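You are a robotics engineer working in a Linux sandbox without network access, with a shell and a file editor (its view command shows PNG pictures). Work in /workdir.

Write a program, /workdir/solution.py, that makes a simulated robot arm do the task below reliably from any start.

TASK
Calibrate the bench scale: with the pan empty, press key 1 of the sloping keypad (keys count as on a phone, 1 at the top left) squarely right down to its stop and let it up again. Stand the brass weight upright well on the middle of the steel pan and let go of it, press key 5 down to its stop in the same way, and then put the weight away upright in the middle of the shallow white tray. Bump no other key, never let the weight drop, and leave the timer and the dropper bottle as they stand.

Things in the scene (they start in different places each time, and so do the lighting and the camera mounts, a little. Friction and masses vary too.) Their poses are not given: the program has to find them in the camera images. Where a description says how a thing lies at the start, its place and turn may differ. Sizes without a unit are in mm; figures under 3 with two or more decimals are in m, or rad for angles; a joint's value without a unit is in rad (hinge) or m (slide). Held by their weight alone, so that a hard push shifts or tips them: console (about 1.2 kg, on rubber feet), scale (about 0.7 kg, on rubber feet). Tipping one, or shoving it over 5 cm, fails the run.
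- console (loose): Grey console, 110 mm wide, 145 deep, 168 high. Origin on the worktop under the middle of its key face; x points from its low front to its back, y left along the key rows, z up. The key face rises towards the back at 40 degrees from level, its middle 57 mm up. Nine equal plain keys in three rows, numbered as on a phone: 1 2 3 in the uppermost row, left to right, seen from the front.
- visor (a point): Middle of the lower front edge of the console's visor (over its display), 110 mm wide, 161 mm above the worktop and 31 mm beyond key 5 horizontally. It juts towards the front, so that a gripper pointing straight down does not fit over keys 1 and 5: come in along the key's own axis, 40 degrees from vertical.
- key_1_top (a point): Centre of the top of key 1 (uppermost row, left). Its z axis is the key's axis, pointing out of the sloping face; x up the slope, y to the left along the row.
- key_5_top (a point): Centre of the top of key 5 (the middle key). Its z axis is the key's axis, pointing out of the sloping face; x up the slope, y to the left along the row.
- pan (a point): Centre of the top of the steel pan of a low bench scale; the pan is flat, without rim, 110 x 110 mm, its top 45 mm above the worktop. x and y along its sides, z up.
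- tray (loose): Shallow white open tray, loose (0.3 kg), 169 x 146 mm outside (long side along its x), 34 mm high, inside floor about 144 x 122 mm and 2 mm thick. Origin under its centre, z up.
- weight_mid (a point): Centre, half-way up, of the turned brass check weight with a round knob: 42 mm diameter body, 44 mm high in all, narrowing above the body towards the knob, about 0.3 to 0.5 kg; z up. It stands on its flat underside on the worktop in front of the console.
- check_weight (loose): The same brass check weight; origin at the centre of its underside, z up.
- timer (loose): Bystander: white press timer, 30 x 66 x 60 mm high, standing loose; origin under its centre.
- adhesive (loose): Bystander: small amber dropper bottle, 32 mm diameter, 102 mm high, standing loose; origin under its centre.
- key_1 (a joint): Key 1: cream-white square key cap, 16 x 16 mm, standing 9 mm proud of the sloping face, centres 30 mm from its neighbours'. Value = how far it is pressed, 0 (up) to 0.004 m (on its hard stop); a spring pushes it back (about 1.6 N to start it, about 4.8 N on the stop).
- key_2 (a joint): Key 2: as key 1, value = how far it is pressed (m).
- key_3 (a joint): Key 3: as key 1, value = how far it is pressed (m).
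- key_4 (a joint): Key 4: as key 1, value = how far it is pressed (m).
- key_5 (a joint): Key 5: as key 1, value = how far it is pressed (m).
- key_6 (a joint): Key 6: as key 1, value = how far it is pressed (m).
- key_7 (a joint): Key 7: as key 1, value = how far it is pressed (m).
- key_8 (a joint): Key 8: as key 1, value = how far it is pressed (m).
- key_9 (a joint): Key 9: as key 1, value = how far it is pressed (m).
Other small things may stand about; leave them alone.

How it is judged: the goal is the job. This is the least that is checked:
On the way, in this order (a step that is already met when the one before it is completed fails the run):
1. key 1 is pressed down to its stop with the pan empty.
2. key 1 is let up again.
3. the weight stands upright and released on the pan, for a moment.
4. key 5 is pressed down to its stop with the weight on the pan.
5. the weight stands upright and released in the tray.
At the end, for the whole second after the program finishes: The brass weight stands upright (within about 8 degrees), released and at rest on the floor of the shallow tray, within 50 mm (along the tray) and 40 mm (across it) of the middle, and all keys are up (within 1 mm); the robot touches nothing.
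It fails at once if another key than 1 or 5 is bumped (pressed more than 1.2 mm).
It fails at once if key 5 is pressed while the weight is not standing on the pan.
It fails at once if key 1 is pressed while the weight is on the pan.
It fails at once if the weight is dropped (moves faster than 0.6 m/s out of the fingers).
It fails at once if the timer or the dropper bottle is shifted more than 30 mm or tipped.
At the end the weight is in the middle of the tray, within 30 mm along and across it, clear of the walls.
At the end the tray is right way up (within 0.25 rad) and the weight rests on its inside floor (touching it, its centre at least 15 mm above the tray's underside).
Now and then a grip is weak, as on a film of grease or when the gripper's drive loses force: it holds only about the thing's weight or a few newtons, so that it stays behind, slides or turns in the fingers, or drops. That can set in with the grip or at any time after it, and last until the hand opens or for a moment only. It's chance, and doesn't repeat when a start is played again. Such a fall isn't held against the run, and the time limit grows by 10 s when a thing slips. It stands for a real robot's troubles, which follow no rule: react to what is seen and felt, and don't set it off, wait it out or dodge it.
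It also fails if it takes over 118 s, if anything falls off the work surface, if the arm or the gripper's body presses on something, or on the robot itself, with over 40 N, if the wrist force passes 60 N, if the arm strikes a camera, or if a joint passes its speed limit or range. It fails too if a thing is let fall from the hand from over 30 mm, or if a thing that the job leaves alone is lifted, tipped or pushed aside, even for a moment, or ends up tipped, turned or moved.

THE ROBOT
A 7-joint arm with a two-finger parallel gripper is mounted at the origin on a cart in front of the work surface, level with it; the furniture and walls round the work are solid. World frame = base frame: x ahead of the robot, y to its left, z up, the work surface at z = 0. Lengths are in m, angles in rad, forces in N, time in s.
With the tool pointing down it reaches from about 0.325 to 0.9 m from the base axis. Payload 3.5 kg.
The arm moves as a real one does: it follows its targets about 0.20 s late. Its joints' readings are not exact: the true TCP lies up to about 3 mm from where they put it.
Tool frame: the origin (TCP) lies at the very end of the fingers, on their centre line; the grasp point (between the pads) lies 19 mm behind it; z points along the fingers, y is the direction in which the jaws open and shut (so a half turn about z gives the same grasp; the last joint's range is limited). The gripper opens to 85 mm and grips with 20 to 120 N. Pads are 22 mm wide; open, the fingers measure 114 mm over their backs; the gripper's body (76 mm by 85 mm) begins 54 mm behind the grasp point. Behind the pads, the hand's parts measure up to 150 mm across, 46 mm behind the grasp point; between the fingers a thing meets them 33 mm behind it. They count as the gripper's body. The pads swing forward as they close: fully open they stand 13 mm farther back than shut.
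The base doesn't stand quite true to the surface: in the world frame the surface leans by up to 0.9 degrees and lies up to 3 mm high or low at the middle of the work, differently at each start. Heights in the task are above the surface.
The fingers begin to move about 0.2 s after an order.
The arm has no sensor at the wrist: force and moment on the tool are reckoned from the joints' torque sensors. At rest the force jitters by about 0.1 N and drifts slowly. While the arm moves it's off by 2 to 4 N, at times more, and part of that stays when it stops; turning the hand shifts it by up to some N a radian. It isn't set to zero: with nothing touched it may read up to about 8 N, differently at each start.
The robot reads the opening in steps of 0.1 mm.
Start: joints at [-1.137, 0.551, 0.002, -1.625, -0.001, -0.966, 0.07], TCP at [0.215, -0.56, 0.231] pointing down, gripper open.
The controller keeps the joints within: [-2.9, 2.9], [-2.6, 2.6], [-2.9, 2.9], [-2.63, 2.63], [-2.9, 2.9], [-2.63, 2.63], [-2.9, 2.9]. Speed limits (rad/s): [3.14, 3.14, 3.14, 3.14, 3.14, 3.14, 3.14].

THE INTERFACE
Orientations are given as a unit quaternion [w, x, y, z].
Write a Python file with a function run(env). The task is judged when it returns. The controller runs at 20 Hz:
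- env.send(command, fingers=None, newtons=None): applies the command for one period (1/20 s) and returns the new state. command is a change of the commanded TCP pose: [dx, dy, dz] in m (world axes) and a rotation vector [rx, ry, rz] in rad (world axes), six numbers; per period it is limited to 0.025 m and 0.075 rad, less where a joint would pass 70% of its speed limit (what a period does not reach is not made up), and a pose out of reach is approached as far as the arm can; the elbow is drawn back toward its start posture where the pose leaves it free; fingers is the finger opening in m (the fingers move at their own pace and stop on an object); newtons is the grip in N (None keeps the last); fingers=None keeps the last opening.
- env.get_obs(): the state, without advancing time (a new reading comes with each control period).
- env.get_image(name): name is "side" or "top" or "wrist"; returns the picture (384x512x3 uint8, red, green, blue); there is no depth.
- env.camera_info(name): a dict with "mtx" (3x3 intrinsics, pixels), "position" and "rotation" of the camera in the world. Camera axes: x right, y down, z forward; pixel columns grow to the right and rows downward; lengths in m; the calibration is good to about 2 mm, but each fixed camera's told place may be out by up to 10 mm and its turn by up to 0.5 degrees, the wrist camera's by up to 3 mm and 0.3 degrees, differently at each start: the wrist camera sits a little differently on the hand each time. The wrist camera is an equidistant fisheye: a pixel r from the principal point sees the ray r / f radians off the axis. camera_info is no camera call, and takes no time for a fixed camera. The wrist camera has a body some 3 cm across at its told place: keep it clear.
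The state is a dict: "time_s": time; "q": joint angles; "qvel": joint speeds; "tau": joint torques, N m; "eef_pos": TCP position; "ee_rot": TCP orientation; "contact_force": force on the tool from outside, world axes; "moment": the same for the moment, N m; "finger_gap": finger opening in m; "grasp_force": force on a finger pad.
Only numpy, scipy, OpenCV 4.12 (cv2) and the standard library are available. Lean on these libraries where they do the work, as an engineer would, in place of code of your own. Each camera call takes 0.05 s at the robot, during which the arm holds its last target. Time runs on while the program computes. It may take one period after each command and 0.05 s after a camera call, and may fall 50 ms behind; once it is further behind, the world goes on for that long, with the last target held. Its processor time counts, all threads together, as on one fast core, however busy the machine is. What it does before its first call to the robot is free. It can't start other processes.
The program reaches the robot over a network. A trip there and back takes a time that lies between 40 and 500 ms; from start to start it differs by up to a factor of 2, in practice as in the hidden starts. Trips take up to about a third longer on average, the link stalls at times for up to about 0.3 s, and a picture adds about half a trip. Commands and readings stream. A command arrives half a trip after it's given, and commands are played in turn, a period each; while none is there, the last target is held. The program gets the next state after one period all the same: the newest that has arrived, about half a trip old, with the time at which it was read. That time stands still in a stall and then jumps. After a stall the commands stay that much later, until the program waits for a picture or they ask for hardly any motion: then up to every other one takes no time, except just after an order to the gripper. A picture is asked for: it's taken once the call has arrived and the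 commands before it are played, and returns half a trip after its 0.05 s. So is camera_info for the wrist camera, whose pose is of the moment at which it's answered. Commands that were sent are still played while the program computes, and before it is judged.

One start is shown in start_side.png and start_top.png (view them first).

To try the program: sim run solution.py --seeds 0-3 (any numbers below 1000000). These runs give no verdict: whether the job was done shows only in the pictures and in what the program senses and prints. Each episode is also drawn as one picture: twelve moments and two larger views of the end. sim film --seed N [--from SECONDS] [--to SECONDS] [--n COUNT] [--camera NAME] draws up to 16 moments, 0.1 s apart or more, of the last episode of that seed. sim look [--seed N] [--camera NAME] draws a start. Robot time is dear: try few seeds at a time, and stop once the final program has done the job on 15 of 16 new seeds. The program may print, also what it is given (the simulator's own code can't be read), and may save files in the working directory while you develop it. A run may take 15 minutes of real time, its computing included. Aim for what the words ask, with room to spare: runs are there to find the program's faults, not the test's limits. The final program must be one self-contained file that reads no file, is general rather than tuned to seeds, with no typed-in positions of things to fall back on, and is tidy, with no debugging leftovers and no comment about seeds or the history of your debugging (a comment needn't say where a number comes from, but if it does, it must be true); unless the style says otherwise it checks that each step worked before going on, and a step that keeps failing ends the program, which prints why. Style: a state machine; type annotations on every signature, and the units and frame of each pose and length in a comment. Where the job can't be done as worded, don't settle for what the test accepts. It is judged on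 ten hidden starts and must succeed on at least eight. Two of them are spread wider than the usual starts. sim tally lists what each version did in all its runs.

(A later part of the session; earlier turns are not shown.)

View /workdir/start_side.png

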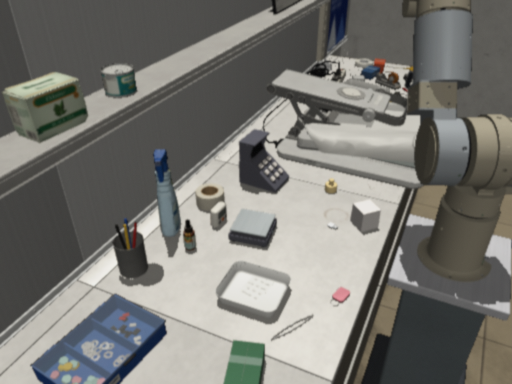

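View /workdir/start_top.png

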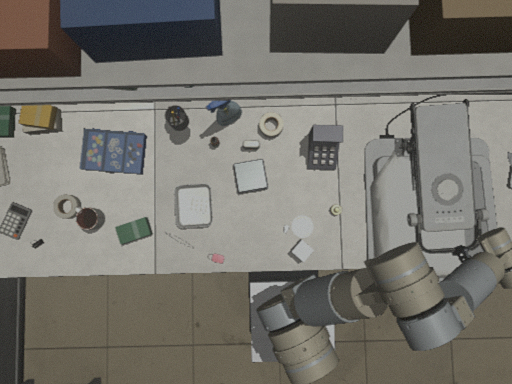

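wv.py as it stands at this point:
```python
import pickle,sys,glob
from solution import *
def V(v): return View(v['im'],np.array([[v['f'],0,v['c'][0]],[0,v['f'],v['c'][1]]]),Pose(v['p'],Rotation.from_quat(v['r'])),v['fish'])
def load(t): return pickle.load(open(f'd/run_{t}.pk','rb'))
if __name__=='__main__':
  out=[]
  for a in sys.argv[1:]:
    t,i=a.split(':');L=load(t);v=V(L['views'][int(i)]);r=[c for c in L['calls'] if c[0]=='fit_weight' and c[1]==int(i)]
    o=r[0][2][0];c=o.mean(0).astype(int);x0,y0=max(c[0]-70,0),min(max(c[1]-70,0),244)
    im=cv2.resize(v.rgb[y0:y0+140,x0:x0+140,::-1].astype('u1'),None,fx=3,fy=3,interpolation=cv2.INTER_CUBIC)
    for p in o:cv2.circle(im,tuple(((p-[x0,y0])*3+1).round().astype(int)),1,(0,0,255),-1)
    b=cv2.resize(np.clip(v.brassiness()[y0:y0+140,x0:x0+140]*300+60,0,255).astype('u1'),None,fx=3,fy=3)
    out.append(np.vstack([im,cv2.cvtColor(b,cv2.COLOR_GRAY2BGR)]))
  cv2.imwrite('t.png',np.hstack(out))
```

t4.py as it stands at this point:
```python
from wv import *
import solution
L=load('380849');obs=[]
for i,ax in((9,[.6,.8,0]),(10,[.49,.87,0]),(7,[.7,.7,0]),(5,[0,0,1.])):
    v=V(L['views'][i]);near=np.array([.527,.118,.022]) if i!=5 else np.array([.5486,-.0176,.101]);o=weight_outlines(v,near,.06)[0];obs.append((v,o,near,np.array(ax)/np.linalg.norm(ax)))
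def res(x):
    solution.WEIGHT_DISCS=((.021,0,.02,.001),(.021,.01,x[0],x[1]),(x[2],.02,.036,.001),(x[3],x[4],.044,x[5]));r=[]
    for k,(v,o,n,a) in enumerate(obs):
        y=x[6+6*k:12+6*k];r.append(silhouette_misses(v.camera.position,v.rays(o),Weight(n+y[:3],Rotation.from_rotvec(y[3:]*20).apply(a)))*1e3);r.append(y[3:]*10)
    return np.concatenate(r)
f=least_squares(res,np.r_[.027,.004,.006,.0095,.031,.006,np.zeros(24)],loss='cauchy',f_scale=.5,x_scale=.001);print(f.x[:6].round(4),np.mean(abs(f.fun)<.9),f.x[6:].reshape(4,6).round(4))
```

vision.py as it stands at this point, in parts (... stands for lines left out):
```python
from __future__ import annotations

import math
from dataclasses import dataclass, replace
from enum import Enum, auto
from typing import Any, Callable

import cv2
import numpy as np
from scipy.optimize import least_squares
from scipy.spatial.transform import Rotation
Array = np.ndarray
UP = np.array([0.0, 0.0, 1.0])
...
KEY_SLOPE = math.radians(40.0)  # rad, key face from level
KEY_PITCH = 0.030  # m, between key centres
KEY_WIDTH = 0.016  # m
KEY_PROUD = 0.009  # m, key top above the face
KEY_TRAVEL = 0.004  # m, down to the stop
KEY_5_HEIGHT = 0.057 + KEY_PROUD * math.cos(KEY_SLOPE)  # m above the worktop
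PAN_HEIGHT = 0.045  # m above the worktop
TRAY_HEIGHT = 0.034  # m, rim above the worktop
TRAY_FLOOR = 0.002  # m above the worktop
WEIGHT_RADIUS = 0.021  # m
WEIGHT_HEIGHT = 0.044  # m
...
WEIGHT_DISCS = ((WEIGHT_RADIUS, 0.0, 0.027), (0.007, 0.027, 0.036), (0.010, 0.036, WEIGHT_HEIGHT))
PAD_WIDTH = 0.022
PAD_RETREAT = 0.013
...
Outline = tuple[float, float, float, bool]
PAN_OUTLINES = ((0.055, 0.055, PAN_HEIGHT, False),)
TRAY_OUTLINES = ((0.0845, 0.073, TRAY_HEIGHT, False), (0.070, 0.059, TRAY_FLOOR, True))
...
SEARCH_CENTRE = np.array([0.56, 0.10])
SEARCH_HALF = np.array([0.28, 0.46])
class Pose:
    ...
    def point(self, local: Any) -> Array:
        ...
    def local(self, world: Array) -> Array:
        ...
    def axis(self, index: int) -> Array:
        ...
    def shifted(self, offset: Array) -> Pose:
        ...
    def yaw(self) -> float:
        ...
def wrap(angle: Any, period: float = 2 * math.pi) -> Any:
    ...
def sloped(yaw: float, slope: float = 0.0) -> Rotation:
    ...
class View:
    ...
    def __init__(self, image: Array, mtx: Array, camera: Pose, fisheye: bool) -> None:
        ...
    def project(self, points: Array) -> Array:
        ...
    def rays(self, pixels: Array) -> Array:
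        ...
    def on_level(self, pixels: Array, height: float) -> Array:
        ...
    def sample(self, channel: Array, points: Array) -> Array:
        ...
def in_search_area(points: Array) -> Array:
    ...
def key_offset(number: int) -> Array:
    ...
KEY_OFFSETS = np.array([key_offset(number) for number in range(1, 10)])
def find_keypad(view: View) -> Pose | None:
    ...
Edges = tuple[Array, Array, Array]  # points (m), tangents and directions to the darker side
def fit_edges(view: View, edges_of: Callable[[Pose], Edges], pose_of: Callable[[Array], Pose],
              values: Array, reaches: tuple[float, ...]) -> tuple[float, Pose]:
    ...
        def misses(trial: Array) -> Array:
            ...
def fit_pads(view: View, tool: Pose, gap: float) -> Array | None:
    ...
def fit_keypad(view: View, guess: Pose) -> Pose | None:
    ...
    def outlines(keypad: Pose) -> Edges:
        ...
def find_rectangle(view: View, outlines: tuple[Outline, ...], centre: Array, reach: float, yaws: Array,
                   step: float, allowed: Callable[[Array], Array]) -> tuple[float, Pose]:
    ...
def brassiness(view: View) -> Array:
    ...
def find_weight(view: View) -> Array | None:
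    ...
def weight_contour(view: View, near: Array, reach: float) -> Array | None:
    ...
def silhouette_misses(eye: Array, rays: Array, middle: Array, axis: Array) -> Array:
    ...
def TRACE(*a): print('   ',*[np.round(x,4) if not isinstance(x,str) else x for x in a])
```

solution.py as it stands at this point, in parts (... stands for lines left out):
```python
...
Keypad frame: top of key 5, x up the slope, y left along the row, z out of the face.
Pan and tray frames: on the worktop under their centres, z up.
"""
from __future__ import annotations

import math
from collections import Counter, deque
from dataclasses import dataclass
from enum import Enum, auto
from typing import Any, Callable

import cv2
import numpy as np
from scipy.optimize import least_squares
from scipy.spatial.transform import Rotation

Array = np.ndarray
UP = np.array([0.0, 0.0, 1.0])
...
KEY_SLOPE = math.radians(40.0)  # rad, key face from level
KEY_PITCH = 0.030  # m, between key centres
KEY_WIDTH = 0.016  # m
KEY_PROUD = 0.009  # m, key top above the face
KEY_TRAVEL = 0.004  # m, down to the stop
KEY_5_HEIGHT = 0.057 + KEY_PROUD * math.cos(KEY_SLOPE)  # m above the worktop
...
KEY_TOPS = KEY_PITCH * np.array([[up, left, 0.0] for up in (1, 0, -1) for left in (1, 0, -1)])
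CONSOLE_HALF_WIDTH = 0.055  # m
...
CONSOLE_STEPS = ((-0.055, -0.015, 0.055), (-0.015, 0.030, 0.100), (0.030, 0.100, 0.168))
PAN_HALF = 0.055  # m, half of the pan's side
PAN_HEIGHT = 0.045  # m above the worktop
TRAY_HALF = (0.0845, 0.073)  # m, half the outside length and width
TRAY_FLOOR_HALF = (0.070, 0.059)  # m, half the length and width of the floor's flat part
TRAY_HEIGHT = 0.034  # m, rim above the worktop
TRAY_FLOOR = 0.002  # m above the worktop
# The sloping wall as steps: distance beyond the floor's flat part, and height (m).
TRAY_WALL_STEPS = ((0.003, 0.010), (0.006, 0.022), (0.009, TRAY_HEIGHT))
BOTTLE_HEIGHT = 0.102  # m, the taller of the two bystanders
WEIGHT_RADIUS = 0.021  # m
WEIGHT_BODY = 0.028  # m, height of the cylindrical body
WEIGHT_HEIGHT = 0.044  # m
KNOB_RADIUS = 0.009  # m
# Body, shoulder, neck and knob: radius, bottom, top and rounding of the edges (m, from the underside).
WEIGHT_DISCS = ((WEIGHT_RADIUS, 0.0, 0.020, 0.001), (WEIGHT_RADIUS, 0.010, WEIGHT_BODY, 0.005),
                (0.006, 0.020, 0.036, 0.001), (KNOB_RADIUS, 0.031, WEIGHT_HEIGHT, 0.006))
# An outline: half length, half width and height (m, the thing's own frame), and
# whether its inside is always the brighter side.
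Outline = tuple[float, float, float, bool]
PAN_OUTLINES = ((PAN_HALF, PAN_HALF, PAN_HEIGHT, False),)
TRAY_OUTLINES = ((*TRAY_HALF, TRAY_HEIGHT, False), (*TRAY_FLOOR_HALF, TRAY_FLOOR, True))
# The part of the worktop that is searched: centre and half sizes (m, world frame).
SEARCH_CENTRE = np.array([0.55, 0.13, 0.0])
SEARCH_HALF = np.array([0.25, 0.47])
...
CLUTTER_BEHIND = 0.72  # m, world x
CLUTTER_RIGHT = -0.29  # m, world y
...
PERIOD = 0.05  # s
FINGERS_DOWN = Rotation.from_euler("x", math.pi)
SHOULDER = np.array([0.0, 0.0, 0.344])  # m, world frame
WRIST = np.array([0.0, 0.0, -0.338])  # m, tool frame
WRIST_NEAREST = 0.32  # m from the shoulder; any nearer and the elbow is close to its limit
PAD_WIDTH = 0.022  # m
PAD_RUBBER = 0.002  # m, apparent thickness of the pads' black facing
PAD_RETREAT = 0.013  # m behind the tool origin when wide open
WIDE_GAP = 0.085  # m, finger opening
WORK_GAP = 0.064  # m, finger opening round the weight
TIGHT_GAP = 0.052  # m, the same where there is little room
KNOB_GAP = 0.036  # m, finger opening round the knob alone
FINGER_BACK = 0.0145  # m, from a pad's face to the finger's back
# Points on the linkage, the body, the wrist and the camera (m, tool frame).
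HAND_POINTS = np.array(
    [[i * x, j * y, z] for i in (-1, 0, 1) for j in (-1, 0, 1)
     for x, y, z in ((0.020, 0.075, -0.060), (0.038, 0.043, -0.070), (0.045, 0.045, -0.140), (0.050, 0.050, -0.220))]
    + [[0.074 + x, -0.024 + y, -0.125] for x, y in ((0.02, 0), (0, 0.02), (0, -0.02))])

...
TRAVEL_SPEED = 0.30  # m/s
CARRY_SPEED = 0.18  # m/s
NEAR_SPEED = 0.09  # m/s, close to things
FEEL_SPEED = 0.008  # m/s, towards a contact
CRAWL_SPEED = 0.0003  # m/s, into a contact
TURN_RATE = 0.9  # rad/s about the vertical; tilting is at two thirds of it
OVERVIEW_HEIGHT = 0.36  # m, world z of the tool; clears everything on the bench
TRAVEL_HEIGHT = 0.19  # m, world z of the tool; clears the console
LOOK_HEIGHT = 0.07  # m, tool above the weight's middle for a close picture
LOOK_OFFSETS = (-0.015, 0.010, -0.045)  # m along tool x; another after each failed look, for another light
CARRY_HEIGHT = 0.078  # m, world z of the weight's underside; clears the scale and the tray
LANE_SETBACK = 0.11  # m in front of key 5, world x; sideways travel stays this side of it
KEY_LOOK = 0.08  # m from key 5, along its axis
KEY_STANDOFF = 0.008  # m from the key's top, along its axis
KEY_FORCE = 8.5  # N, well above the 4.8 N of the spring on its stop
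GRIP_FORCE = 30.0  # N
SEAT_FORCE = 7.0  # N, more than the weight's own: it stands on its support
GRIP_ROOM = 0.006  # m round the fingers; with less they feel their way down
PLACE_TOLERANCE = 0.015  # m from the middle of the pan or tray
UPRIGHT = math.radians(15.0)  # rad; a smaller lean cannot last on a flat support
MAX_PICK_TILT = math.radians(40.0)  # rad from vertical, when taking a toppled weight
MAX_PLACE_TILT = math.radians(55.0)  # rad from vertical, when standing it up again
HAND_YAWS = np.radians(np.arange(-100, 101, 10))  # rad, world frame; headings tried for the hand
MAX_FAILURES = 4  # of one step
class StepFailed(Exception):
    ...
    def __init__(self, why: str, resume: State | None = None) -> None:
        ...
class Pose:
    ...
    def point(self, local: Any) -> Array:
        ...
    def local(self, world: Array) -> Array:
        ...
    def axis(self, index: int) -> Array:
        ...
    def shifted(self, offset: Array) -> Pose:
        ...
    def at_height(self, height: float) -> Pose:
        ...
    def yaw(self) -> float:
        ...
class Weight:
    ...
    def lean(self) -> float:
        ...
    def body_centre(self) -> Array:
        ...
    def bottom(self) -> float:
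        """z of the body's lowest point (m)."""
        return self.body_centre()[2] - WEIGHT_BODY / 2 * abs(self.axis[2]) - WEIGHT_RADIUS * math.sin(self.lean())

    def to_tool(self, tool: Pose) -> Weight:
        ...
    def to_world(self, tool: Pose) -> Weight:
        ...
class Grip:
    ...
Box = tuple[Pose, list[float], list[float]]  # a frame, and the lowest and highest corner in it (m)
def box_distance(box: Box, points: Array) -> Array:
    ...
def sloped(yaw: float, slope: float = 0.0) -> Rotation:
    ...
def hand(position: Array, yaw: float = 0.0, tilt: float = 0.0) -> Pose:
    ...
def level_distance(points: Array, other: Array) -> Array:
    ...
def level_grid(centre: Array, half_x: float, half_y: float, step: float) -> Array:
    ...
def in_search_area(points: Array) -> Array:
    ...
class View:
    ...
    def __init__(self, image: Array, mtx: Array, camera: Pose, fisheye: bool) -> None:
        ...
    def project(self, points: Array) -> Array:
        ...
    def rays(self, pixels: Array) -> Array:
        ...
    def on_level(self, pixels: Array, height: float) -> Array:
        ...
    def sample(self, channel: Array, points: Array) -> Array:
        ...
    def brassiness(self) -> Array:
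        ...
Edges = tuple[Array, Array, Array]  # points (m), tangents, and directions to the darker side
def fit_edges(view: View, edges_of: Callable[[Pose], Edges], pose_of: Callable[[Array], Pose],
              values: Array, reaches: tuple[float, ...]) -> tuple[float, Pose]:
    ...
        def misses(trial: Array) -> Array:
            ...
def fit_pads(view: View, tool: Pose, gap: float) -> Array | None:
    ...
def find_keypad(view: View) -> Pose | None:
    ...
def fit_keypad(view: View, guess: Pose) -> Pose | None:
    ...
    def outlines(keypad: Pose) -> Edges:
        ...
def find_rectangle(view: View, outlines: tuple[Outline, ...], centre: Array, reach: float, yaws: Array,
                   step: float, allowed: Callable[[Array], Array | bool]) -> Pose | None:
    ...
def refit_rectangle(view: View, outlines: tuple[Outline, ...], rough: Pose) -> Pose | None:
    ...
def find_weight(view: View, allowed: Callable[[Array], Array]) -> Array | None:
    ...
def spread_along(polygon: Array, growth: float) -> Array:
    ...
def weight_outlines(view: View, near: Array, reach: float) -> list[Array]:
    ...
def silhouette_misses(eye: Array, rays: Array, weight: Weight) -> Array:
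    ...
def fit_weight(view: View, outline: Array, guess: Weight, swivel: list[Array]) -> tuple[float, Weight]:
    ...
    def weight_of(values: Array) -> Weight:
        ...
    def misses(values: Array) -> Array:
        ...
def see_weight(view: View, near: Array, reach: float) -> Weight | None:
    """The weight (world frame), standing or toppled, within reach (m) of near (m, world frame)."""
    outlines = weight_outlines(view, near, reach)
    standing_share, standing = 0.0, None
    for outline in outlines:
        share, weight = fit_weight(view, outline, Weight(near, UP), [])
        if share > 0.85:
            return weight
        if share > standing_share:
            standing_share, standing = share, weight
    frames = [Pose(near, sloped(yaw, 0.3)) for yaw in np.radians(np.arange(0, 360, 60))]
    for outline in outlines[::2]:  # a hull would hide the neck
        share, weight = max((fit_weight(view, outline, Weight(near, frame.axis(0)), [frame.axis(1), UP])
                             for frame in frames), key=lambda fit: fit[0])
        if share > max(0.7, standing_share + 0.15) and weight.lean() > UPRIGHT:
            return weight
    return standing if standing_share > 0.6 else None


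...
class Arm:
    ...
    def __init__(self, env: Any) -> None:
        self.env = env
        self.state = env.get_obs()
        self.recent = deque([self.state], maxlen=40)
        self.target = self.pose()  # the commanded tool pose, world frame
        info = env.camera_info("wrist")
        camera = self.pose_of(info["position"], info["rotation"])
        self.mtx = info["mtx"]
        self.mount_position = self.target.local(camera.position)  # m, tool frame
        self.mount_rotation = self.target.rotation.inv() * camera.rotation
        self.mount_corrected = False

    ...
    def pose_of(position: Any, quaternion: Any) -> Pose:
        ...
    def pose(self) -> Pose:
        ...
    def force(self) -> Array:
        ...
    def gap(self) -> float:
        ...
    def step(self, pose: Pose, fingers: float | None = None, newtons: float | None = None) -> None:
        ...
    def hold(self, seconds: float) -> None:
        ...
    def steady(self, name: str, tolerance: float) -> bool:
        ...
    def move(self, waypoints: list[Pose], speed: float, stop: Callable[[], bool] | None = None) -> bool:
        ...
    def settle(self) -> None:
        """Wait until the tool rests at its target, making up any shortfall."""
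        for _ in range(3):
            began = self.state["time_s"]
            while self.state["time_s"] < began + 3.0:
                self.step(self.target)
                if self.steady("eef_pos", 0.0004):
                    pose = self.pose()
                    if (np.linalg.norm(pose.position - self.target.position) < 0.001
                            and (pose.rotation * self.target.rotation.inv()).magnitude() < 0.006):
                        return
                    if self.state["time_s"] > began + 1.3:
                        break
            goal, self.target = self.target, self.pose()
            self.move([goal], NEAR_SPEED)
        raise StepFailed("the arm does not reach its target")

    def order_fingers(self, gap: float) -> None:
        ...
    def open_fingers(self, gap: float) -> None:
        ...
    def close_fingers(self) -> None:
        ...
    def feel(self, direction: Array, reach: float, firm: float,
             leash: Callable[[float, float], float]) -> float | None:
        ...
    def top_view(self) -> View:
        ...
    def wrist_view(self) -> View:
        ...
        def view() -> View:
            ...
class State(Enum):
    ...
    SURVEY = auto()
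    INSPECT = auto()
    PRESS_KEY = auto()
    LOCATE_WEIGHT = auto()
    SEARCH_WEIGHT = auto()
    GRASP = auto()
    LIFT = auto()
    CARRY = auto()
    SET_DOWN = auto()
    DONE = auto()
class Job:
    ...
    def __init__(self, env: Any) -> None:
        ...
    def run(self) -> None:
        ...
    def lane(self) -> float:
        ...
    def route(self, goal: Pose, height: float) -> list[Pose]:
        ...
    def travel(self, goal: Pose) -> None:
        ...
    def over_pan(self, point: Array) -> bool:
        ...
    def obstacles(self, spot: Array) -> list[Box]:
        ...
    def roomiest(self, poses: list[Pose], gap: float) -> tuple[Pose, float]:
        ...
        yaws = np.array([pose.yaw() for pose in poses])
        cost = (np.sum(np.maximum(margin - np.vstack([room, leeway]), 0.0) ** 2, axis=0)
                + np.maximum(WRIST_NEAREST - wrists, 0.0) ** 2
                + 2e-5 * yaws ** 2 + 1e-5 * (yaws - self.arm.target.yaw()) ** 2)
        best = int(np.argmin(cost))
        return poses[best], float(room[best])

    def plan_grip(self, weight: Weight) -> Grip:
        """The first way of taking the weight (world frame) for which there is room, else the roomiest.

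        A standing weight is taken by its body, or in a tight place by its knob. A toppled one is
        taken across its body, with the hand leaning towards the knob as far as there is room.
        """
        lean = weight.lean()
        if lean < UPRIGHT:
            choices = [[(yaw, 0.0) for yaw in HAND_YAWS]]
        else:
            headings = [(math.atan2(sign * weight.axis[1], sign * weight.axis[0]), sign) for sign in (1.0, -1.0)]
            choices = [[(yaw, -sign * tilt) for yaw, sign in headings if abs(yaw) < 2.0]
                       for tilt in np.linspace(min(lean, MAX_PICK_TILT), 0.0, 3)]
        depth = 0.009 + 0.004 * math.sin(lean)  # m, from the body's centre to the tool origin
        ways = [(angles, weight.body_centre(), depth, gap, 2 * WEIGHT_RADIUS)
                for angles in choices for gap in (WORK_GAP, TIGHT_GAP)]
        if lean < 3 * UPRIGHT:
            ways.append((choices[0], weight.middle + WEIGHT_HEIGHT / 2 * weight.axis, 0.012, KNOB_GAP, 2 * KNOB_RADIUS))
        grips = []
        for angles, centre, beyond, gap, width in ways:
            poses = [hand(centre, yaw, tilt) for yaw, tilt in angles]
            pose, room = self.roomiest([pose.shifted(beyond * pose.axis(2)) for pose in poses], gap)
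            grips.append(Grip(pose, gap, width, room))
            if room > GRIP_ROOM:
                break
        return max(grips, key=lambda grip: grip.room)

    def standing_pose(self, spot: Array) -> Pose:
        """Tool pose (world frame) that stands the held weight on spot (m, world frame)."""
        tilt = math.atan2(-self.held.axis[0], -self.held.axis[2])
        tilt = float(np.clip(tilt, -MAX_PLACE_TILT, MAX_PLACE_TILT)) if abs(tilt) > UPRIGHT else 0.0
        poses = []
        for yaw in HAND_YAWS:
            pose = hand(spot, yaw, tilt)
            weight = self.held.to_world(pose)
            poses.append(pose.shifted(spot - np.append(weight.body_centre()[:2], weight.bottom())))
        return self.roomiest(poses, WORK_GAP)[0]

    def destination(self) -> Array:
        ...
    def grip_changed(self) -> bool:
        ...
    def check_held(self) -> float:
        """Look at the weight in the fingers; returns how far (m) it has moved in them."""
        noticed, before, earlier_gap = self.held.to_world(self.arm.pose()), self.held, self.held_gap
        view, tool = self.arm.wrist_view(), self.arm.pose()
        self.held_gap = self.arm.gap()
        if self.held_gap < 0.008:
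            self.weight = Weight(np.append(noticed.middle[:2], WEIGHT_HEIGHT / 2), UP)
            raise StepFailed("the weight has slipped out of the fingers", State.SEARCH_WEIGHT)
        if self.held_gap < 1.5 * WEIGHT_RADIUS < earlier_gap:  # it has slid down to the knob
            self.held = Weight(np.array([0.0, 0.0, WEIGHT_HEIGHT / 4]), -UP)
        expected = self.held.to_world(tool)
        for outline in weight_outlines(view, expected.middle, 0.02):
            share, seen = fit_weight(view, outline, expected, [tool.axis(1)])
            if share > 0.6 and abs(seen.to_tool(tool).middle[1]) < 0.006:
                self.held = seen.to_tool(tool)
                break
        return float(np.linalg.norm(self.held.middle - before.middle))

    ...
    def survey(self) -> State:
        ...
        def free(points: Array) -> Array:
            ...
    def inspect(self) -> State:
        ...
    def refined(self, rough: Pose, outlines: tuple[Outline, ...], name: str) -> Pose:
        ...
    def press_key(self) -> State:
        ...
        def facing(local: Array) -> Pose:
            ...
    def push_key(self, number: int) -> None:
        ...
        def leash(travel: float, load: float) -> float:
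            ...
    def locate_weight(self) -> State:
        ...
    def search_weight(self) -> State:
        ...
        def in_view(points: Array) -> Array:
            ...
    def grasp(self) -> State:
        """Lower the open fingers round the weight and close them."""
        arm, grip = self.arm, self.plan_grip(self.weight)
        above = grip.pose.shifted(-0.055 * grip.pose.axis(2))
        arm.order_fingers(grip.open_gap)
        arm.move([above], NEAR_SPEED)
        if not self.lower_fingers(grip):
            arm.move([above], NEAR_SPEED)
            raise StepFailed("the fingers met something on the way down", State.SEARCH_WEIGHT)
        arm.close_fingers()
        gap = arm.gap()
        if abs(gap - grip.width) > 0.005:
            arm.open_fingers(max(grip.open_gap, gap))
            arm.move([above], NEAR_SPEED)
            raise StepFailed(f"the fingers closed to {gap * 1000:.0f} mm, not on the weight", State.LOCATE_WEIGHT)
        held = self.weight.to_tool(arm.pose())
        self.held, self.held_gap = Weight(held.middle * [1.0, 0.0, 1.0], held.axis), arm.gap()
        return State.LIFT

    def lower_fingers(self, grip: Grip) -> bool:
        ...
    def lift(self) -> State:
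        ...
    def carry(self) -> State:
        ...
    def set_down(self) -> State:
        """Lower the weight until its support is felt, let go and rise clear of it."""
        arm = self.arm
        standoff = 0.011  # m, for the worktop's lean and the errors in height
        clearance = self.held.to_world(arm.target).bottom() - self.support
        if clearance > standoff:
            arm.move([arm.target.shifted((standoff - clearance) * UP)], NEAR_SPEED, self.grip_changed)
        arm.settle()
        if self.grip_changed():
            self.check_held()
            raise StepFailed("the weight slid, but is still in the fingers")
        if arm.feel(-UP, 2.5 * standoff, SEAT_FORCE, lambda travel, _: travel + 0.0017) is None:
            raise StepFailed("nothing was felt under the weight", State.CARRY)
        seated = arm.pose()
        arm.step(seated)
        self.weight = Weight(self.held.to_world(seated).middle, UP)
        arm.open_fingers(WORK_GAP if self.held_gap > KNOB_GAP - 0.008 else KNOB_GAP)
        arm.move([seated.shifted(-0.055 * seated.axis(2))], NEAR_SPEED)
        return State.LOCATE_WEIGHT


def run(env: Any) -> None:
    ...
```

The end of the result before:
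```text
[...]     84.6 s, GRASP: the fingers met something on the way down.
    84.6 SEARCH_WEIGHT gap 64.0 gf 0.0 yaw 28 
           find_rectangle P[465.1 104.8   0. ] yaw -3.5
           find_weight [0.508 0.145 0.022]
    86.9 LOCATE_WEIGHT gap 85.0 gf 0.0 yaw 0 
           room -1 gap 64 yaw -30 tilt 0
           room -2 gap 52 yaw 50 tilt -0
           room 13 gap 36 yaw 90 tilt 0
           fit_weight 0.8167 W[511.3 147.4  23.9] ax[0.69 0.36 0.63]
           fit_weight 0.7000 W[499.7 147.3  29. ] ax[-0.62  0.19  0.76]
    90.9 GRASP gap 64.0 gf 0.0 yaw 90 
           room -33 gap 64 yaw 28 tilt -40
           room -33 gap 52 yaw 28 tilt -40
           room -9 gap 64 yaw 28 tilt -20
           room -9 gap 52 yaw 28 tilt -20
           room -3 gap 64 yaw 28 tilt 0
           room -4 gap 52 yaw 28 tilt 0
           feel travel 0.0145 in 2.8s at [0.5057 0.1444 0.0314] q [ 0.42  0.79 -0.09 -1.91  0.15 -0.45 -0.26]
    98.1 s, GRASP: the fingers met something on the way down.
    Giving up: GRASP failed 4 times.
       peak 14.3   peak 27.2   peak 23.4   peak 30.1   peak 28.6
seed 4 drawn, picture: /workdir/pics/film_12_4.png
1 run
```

```bash
cd /workdir; python3 wv.py 380849:5 380849:8 380849:10 380849:12
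```

View /workdir/t.png

View /workdir/pics/film_12_4.png

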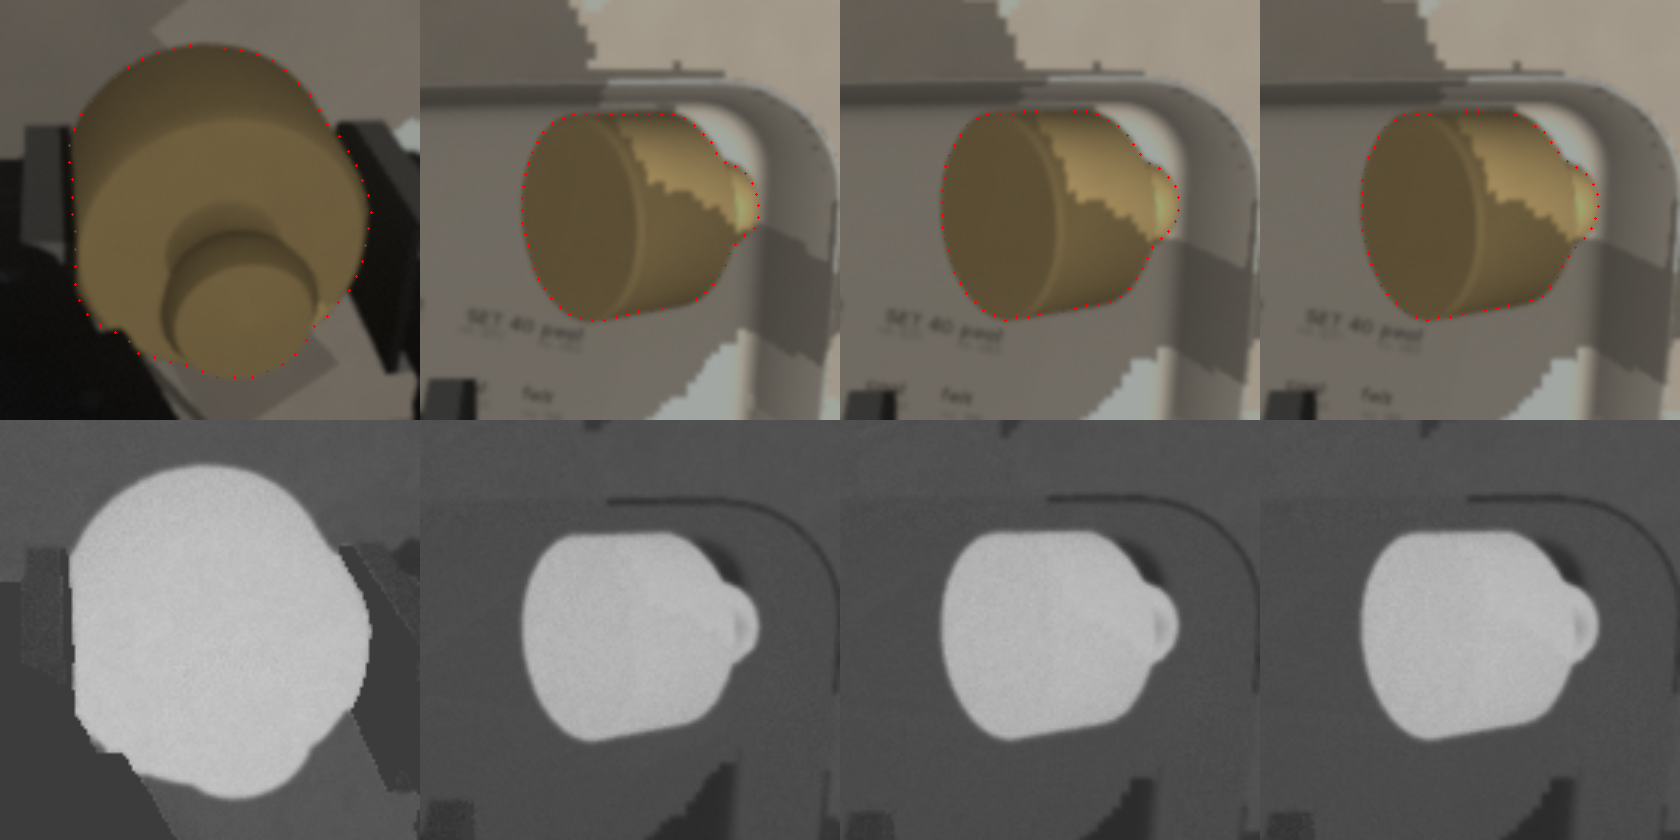

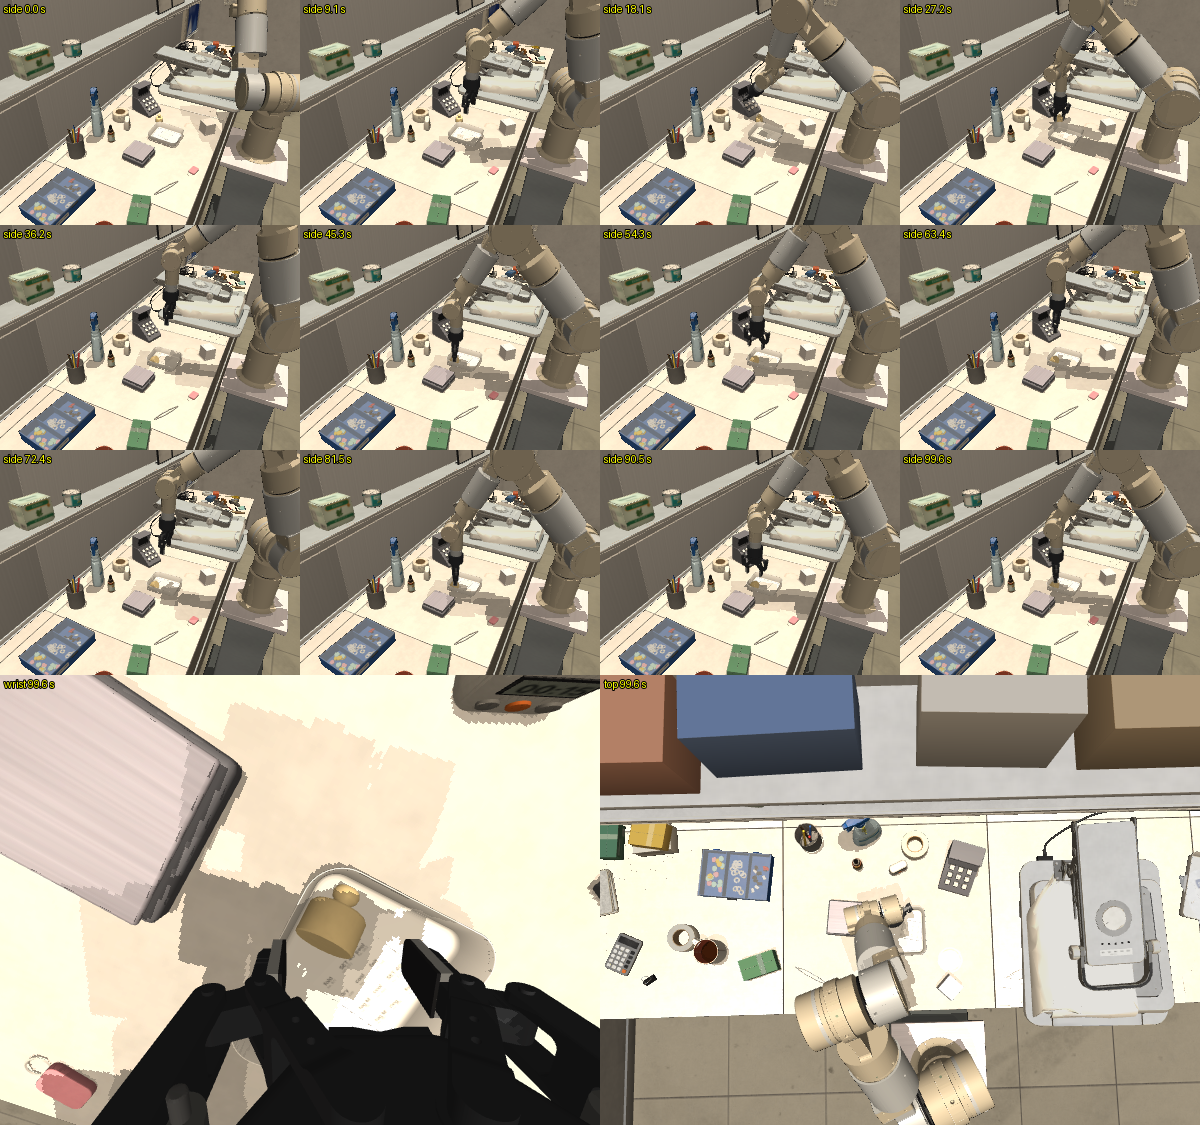

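```bash
cd /workdir; cp d/run_380849.pk d/keep_knobdown.pkl; cat > t4.py <<'E'
from wv import *
import solution
obs=[]
for t,i in(('380849',5),('308620',6),('328190',6),('360857',6),('336661',5)):
    L=load(t);v=V(L['views'][i]);o=L['views'][i]['o'];T=Arm.pose_of(o['eef_pos'],o['ee_rot']);near=T.point([0,0,-.017]);obs.append((v,weight_outlines(v,near,.02)[0],near,-T.axis(2),0))
L=load('380849')
for i in(8,10,7):
    v=V(L['views'][i]);near=np.array([.510,.147,.022]);a=np.array([.82,.15,-.55]);obs.append((v,weight_outlines(v,near,.04)[0],near,a/np.linalg.norm(a),20))
def res(x):
    solution.WEIGHT_DISCS=((.021,0,.02,.001),(.021,.01,x[0],x[1]),(.006,.02,.036,.001),(x[2],.032,.044,x[3]));r=[]
    for k,(v,o,n,a,g) in enumerate(obs):
        y=x[4+6*k:10+6*k];r.append(silhouette_misses(v.camera.position,v.rays(o),Weight(n+y[:3],Rotation.from_rotvec(y[3:]*g).apply(a)))*1e3);r.append(y[3:]*10)
    return np.concatenate(r)
f=least_squares(res,np.r_[.026,.002,.0095,.004,np.zeros(6*len(obs))],loss='cauchy',f_scale=.4,x_scale=.001);print(f.x[:4].round(4),np.mean(abs(f.fun)<.9),f.x[4:].reshape(-1,6).round(4))
E
python3 t4.py
```

```text
[ 0.0248 -0.0024  0.0088  0.0012] 0.9781746031746031 [[-0.0005 -0.0001  0.0003 -0.     -0.     -0.    ]
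 [-0.0001 -0.0001  0.0004  0.     -0.      0.    ]
 [ 0.0003 -0.0004  0.0006  0.     -0.     -0.    ]
 [ 0.0003 -0.0006  0.0012 -0.      0.      0.    ]
 [-0.0002  0.0006  0.0004  0.     -0.      0.    ]
 [ 0.0018 -0.0012 -0.0027 -0.0053 -0.0023 -0.0087]
 [ 0.0017 -0.0012 -0.0025 -0.0056 -0.0018 -0.0091]
 [ 0.0009 -0.0004 -0.0071 -0.006  -0.0015 -0.0097]]
```

```bash
cd /workdir; python3 - <<'E'
s=open('solution.py').read()
def rep(a,b):
    global s
    assert s.count(a)==1,a
    s=s.replace(a,b)
a=s.index('# Body, shoulder, neck');b=s.index('# An outline:')
s=s[:a]+'''# Body, neck and knob: radius, bottom, top and rounding of the edges (m, from the underside).
WEIGHT_DISCS = ((WEIGHT_RADIUS, 0.0, WEIGHT_BODY, 0.0005), (0.006, 0.020, 0.036, 0.0005),
                (KNOB_RADIUS, 0.033, WEIGHT_HEIGHT, 0.002))
'''+s[b:]
rep("WEIGHT_BODY = 0.028","WEIGHT_BODY = 0.025")
rep("depth = 0.009 + 0.004","depth = 0.0075 + 0.005")
rep("weight.axis, 0.012, KNOB_GAP","weight.axis, 0.013, KNOB_GAP")
open('solution.py','w').write(s)
E
cat > t5.py <<'E'
from wv import *
import time
L=pickle.load(open('d/keep_knobdown.pkl','rb'))
for i in(8,10,12,15):
    v=V(L['views'][i]);near=np.array([.510,.147,.022]);os_=weight_outlines(v,near,.06)
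    if not os_:continue
    t=time.time();R=[]
    for sl in(-.5,.4):
      for y in np.radians(np.arange(0,360,60)):
        fr=Pose(near,sloped(y,sl));sh,w=fit_weight(v,os_[0],Weight(near,fr.axis(0)),[fr.axis(1),UP]);m=silhouette_misses(v.camera.position,v.rays(os_[0]),w)*1e3
        R.append((round(sh,2),round(np.mean(np.exp(-(m/.6)**2)),2),w.axis.round(2).tolist(),round(w.bottom()*1e3)))
    print(i,time.time()-t,*sorted(R,reverse=True)[:4],sep='\n  ')
E
python3 t5.py
```

```text
8
  0.40840697288513184
  (1.0, np.float64(0.89), [0.86, -0.05, -0.51], -1)
  (0.73, np.float64(0.65), [-0.86, 0.04, 0.5], -1)
  (0.72, np.float64(0.42), [-0.47, 0.2, 0.86], 5)
  (0.67, np.float64(0.49), [0.8, 0.22, 0.55], 1)
10
  0.42699146270751953
  (1.0, np.float64(0.91), [0.85, -0.06, -0.52], 0)
  (0.85, np.float64(0.59), [0.69, -0.14, -0.71], 0)
  (0.77, np.float64(0.45), [-0.54, 0.18, 0.82], 3)
  (0.7, np.float64(0.52), [0.79, 0.25, 0.55], 1)
12
  0.40616703033447266
  (0.98, np.float64(0.87), [0.85, -0.06, -0.52], -1)
  (0.75, np.float64(0.46), [-0.54, 0.18, 0.82], 2)
  (0.72, np.float64(0.46), [-0.54, 0.17, 0.83], 3)
  (0.62, np.float64(0.45), [0.14, -0.82, -0.55], -3)
15
  0.4333939552307129
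  (1.0, np.float64(0.75), [0.85, -0.07, -0.53], -8)
  (0.75, np.float64(0.52), [0.85, -0.01, 0.53], -16)
  (0.53, np.float64(0.39), [0.54, -0.08, -0.84], -9)
  (0.5, np.float64(0.3), [-0.15, -0.22, -0.96], 8)
```

```bash
cd /workdir; python3 - <<'E'
s=open('solution.py').read()
def rep(a,b):
    global s
    assert s.count(a)==1,a
    s=s.replace(a,b)
rep("frames = [Pose(near, sloped(yaw, 0.3)) for yaw in np.radians(np.arange(0, 360, 60))]","frames = [Pose(near, sloped(yaw, slope)) for yaw in np.radians(np.arange(0, 360, 60)) for slope in (-0.5, 0.4)]")
rep("max(0.7, standing_share + 0.15)","max(0.8, standing_share + 0.15)")
open('solution.py','w').write(s)
E
cat > fB.py <<'E'
_done=[]
def HOOK(job,st,e):
    arm=job.arm
    if st is State.GRASP and not _done:
        _done.append(1);w=job.weight
        p=hand(w.middle+(0.022-0.013)*UP,arm.target.yaw());arm.move([p.shifted(.04*UP),p],.09);arm.settle();arm.close_fingers();arm.hold(.3)
        print('    KNOB gap',arm.gap(),arm.state['grasp_force'],arm.force())
        arm.move([p.shifted(.008*UP)],.05);arm.settle();print('    KNOB lifted gap',arm.gap(),arm.force())
        arm.move([p],.03);arm.settle();arm.open_fingers(.064);arm.move([p.shifted(.04*UP)],.09)
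    if st is State.CARRY and len(_done)==1:
        _done.append(1)   # lay it on its side on open worktop
        p=arm.target;q=hand(np.array([.47,p.position[1],.08]),0,0)
        arm.move([q,hand(np.array([.47,p.position[1],.05]),0.9,-0.9),hand(np.array([.47,p.position[1],.021]),0.9,-1.1)][:2],.15)
        arm.move([hand(np.array([.47,p.position[1],.03]),0.9,-1.0)],.05);arm.settle();arm.open_fingers(.085);arm.hold(.5)
        arm.move([arm.target.shifted(.08*UP)],.1);arm.order_fingers(0);arm.move([hand(arm.target.position)],.2)
E
cat solution.py wrap.py fB.py > dev.py; sim run dev.py --seeds 43 | sed -n '1,2p;18,$p' | grep -v 'fit_weight 0.[0-6]'
```

```text
seed 43: stopped at 76.94 s: the force at the wrist passed 60 N (76.94 s, 0.8 s of it while the program computed)
  peaks (forces smoothed over 0.04 s; joint_speed as a share of its limit): {'wrist_N': 60.14, 'joint_speed': 0.45}
           feel travel 0.0115 in 3.2s at [ 0.6443 -0.1034  0.0879] q [-0.42  0.68  0.33 -2.25  0.03  0.44 -0.34]
    23.4 LOCATE_WEIGHT gap 0.0 gf 0.0 yaw 4 
           room 106 gap 64 yaw 0 tilt 0
           fit_weight 1.0000 W[ 397.7 -161.6   23.7] ax[0. 0. 1.]
    25.7 GRASP gap 64.0 gf 0.0 yaw 0 
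        KNOB gap 0.030222 26.67105224041734 [-0.2618  2.7341  4.2613]
        KNOB lifted gap 0.030084 [ 0.4036  1.9602 -4.6833]
           room 102 gap 64 yaw 0 tilt 0
    36.6 LIFT gap 40.7 gf 31.6 yaw 0 W[  0.   -0.  -16.9] ax[ 0.  0. -1.]
           fit_weight 0.9833 W[ 395.5 -162.2   99.9] ax[-0.03 -0.    1.  ]
    38.5 CARRY gap 40.7 gf 30.9 yaw 0 W[ -1.8   0.4 -17.1] ax[-0.03  0.   -1.  ]
           room 94 gap 64 yaw 0 tilt 0
    49.1 s, CARRY: the weight has slipped out of the fingers.
    49.1 SEARCH_WEIGHT gap 0.0 gf 0.0 yaw 0 
           find_weight [ 0.499 -0.128  0.022]
    51.4 LOCATE_WEIGHT gap 85.0 gf 0.0 yaw 0 
           room 25 gap 64 yaw 0 tilt 0
           fit_weight 0.9833 W[ 499.6 -125.4   19.9] ax[ 0.5   0.68 -0.53]
           fit_weight 0.8167 W[ 501.8 -123.6   23.1] ax[ 0.65  0.76 -0.02]
    54.0 GRASP gap 64.0 gf 0.0 yaw 0 
           room -13 gap 64 yaw 54 tilt -40
           room -13 gap 52 yaw 54 tilt -40
           room 1 gap 64 yaw 54 tilt -20
           room 1 gap 52 yaw 54 tilt -20
           room 11 gap 64 yaw 54 tilt 0
    59.7 LIFT gap 40.8 gf 31.1 yaw 54 W[ 8.3 -0.  -6.5] ax[ 0.85 -0.    0.53]
           fit_weight 0.9000 W[ 500.1 -124.2   99.3] ax[ 0.5   0.69 -0.53]
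    61.7 CARRY gap 40.8 gf 30.6 yaw 54 W[ 9.7 -0.  -8.9] ax[ 0.85 -0.    0.53]
           room -5 gap 64 yaw 100 tilt -55
           fit_weight 0.8167 W[570.4 317.1  79.1] ax[-0.01  0.05 -1.  ]
    67.9 SET_DOWN gap 40.8 gf 30.8 yaw 100 W[ 8.6  0.6 -6.5] ax[ 0.85 -0.    0.53]
    74.5 s, SET_DOWN: the arm does not reach its target.
    74.5 SET_DOWN gap 40.8 gf 33.4 yaw 100 W[ 8.6  0.6 -6.5] ax[ 0.85 -0.    0.53]
       peak 15.8
seed 43 drawn, picture: /workdir/pics/film_13_43.png
1 run
```

```bash
cd /workdir; python3 - <<'E'
s=open('solution.py').read()
def rep(a,b):
    global s
    assert s.count(a)==1,a
    s=s.replace(a,b)
rep("math.atan2(-self.held.axis[0], -self.held.axis[2])","math.atan2(self.held.axis[0], -self.held.axis[2])")
rep('''        """z of the body's lowest point (m)."""
        return self.body_centre()[2] - WEIGHT_BODY / 2 * abs(self.axis[2]) - WEIGHT_RADIUS * math.sin(self.lean())
''','''        """z of the lowest point (m)."""
        return min(self.middle[2] + (height - WEIGHT_HEIGHT / 2) * self.axis[2] - radius * math.sin(self.lean())
                   for radius, bottom, top, _ in WEIGHT_DISCS for height in (bottom, top))
''')
rep("KNOB_GAP = 0.036  # m, finger opening round the knob alone\n","HIGH_GAP = 0.046  # m, finger opening round the weight's narrow upper part\nHIGH_WIDTH = 0.030  # m, the opening at which the fingertips close on that part\n")
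a=s.index('    def plan_grip');b=s.index('    def standing_pose')
s=s[:a]+'''    def grips(self, weight: Weight) -> Iterator[Grip]:
        """Ways of taking the weight (world frame), the soundest first.

        A standing weight is taken by its body, or in a tight place by its upper part. A toppled one
        is taken across its body, with the hand leaning towards the knob as far as there is room.
        """
        lean = weight.lean()
        if lean < UPRIGHT:
            choices = [[(yaw, 0.0) for yaw in HAND_YAWS]]
        else:
            headings = [(math.atan2(sign * weight.axis[1], sign * weight.axis[0]), sign) for sign in (1.0, -1.0)]
            choices = [[(yaw, -sign * tilt) for yaw, sign in headings if abs(yaw) < 2.0]
                       for tilt in np.linspace(min(lean, MAX_PICK_TILT), 0.0, 5)]

        def best(angles: list[tuple[float, float]], centre: Array, offsets: list[list[float]],
                 gap: float, width: float) -> Grip:
            poses = [hand(centre, yaw, tilt) for yaw, tilt in angles]
            pose, room = self.roomiest([Pose(p.point(offset), p.rotation) for p in poses for offset in offsets], gap)
            return Grip(pose, gap, width, room)

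        depth = 0.0075 + 0.005 * math.sin(lean)  # m, from the body's centre to the tool origin
        for choice in choices:
            for opening in (WORK_GAP, TIGHT_GAP):
                yield best(choice, weight.body_centre(), [[0.0, 0.0, depth]], opening, 2 * WEIGHT_RADIUS)
        if lean < UPRIGHT:
            yield best(choices[0], weight.middle + WEIGHT_HEIGHT / 2 * UP, [[0.0, 0.0, 0.013]], HIGH_GAP, HIGH_WIDTH)
        else:  # off centre, so that one finger rolls it away from a wall on the way down
            wedge = best(choices[-1], weight.body_centre(), [[0.0, side * 0.016, depth] for side in (-1, 1)],
                         WORK_GAP, 2 * WEIGHT_RADIUS)
            yield replace(wedge, room=min(wedge.room, GRIP_ROOM))

    def plan_grip(self, weight: Weight) -> Grip:
        """The first way of taking the weight (world frame) that has room enough, else the roomiest."""
        tight = []
        for grip in self.grips(weight):
            if grip.room > GRIP_ROOM:
                return grip
            tight.append(grip)
        return max(tight, key=lambda grip: grip.room)

'''+s[b:]
rep("from dataclasses import dataclass","from dataclasses import dataclass, replace")
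rep("import Any, Callable","import Any, Callable, Iterator")
rep("if abs(gap - grip.width) > 0.005:","if abs(gap - grip.width) > 0.006:")
rep("arm.open_fingers(WORK_GAP if self.held_gap > KNOB_GAP - 0.008 else KNOB_GAP)","arm.open_fingers(WORK_GAP)")
rep("""        if self.held_gap < 1.5 * WEIGHT_RADIUS < earlier_gap:  # it has slid down to the knob
            self.held = Weight(np.array([0.0, 0.0, WEIGHT_HEIGHT / 4]), -UP)
""","""        if self.held_gap < earlier_gap - 0.004:  # it has slid down to its narrow part
            self.held = Weight(np.array([0.0, 0.0, WEIGHT_HEIGHT / 4]), -UP)
""")
rep("""            goal, self.target = self.target, self.pose()
""","""            if np.linalg.norm(self.force() - self.free_force) > 20.0:
                self.step(self.pose())
                raise StepFailed("the hand presses on something")
            goal, self.target = self.target, self.pose()
""")
rep("""magnitude() < 0.006):
                        return
""","""magnitude() < 0.006):
                        self.free_force = self.force()
                        return
""")
rep("        info = env.camera_info(\"wrist\")\n","        self.free_force = self.force()  # N, world axes; the reading when last at rest on target\n        info = env.camera_info(\"wrist\")\n")
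open('solution.py','w').write(s)
E
cat > fB.py <<'E'
_done=[]
def HOOK(job,st,e):
    arm=job.arm
    if st is State.GRASP and not job.keys_to_press:
        job.plan_grip=lambda w:list(job.grips(w))[-1]
    if st is State.CARRY and not _done:
        _done.append(1)   # lay it on its side on open worktop
        p=arm.target;y=p.position[1]
        arm.move([hand(np.array([.42,y,.08]),0.3,0),hand(np.array([.42,y,.03]),0.3,-1.0)],.15)
        arm.settle();arm.open_fingers(.085)
        arm.move([arm.target.shifted(.08*UP)],.15);arm.order_fingers(0);arm.move([hand(arm.target.position)],.2)
E
cat solution.py wrap.py fB.py > dev.py; sim run dev.py --seeds 43 | sed -n '1,2p;18,$p' | grep -v 'fit_weight 0.[0-6]'
```

```text
seed 43: stopped at 34.67 s: the arm or the gripper's body pressed on something with over 40 N (arm wrist2 on console_c4) (34.67 s, 0.38 s of it while the program computed)
  peaks (forces smoothed over 0.04 s; joint_speed as a share of its limit): {'wrist_N': 15.43, 'joint_speed': 0.45}
           feel travel 0.0113 in 3.0s at [ 0.6442 -0.1034  0.0879] q [-0.42  0.68  0.33 -2.25  0.03  0.44 -0.34]
    23.4 LOCATE_WEIGHT gap 0.0 gf 0.0 yaw 4 
           room 106 gap 64 yaw 0 tilt 0
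           fit_weight 1.0000 W[ 397.7 -161.6   23.5] ax[0. 0. 1.]
    25.7 GRASP gap 64.0 gf 0.0 yaw 0 
           room 102 gap 64 yaw 0 tilt 0
    29.8 LIFT gap 40.7 gf 31.5 yaw 0 W[  0.1  -0.  -16.8] ax[-0.  0. -1.]
           fit_weight 0.9833 W[ 395.6 -162.1  100.2] ax[-0.03 -0.    1.  ]
    31.8 CARRY gap 40.7 gf 30.7 yaw 0 W[ -1.8   0.3 -17.2] ax[-0.03  0.   -1.  ]
       peak 15.3
seed 43 drawn, picture: /workdir/pics/film_14_43.png
1 run
```

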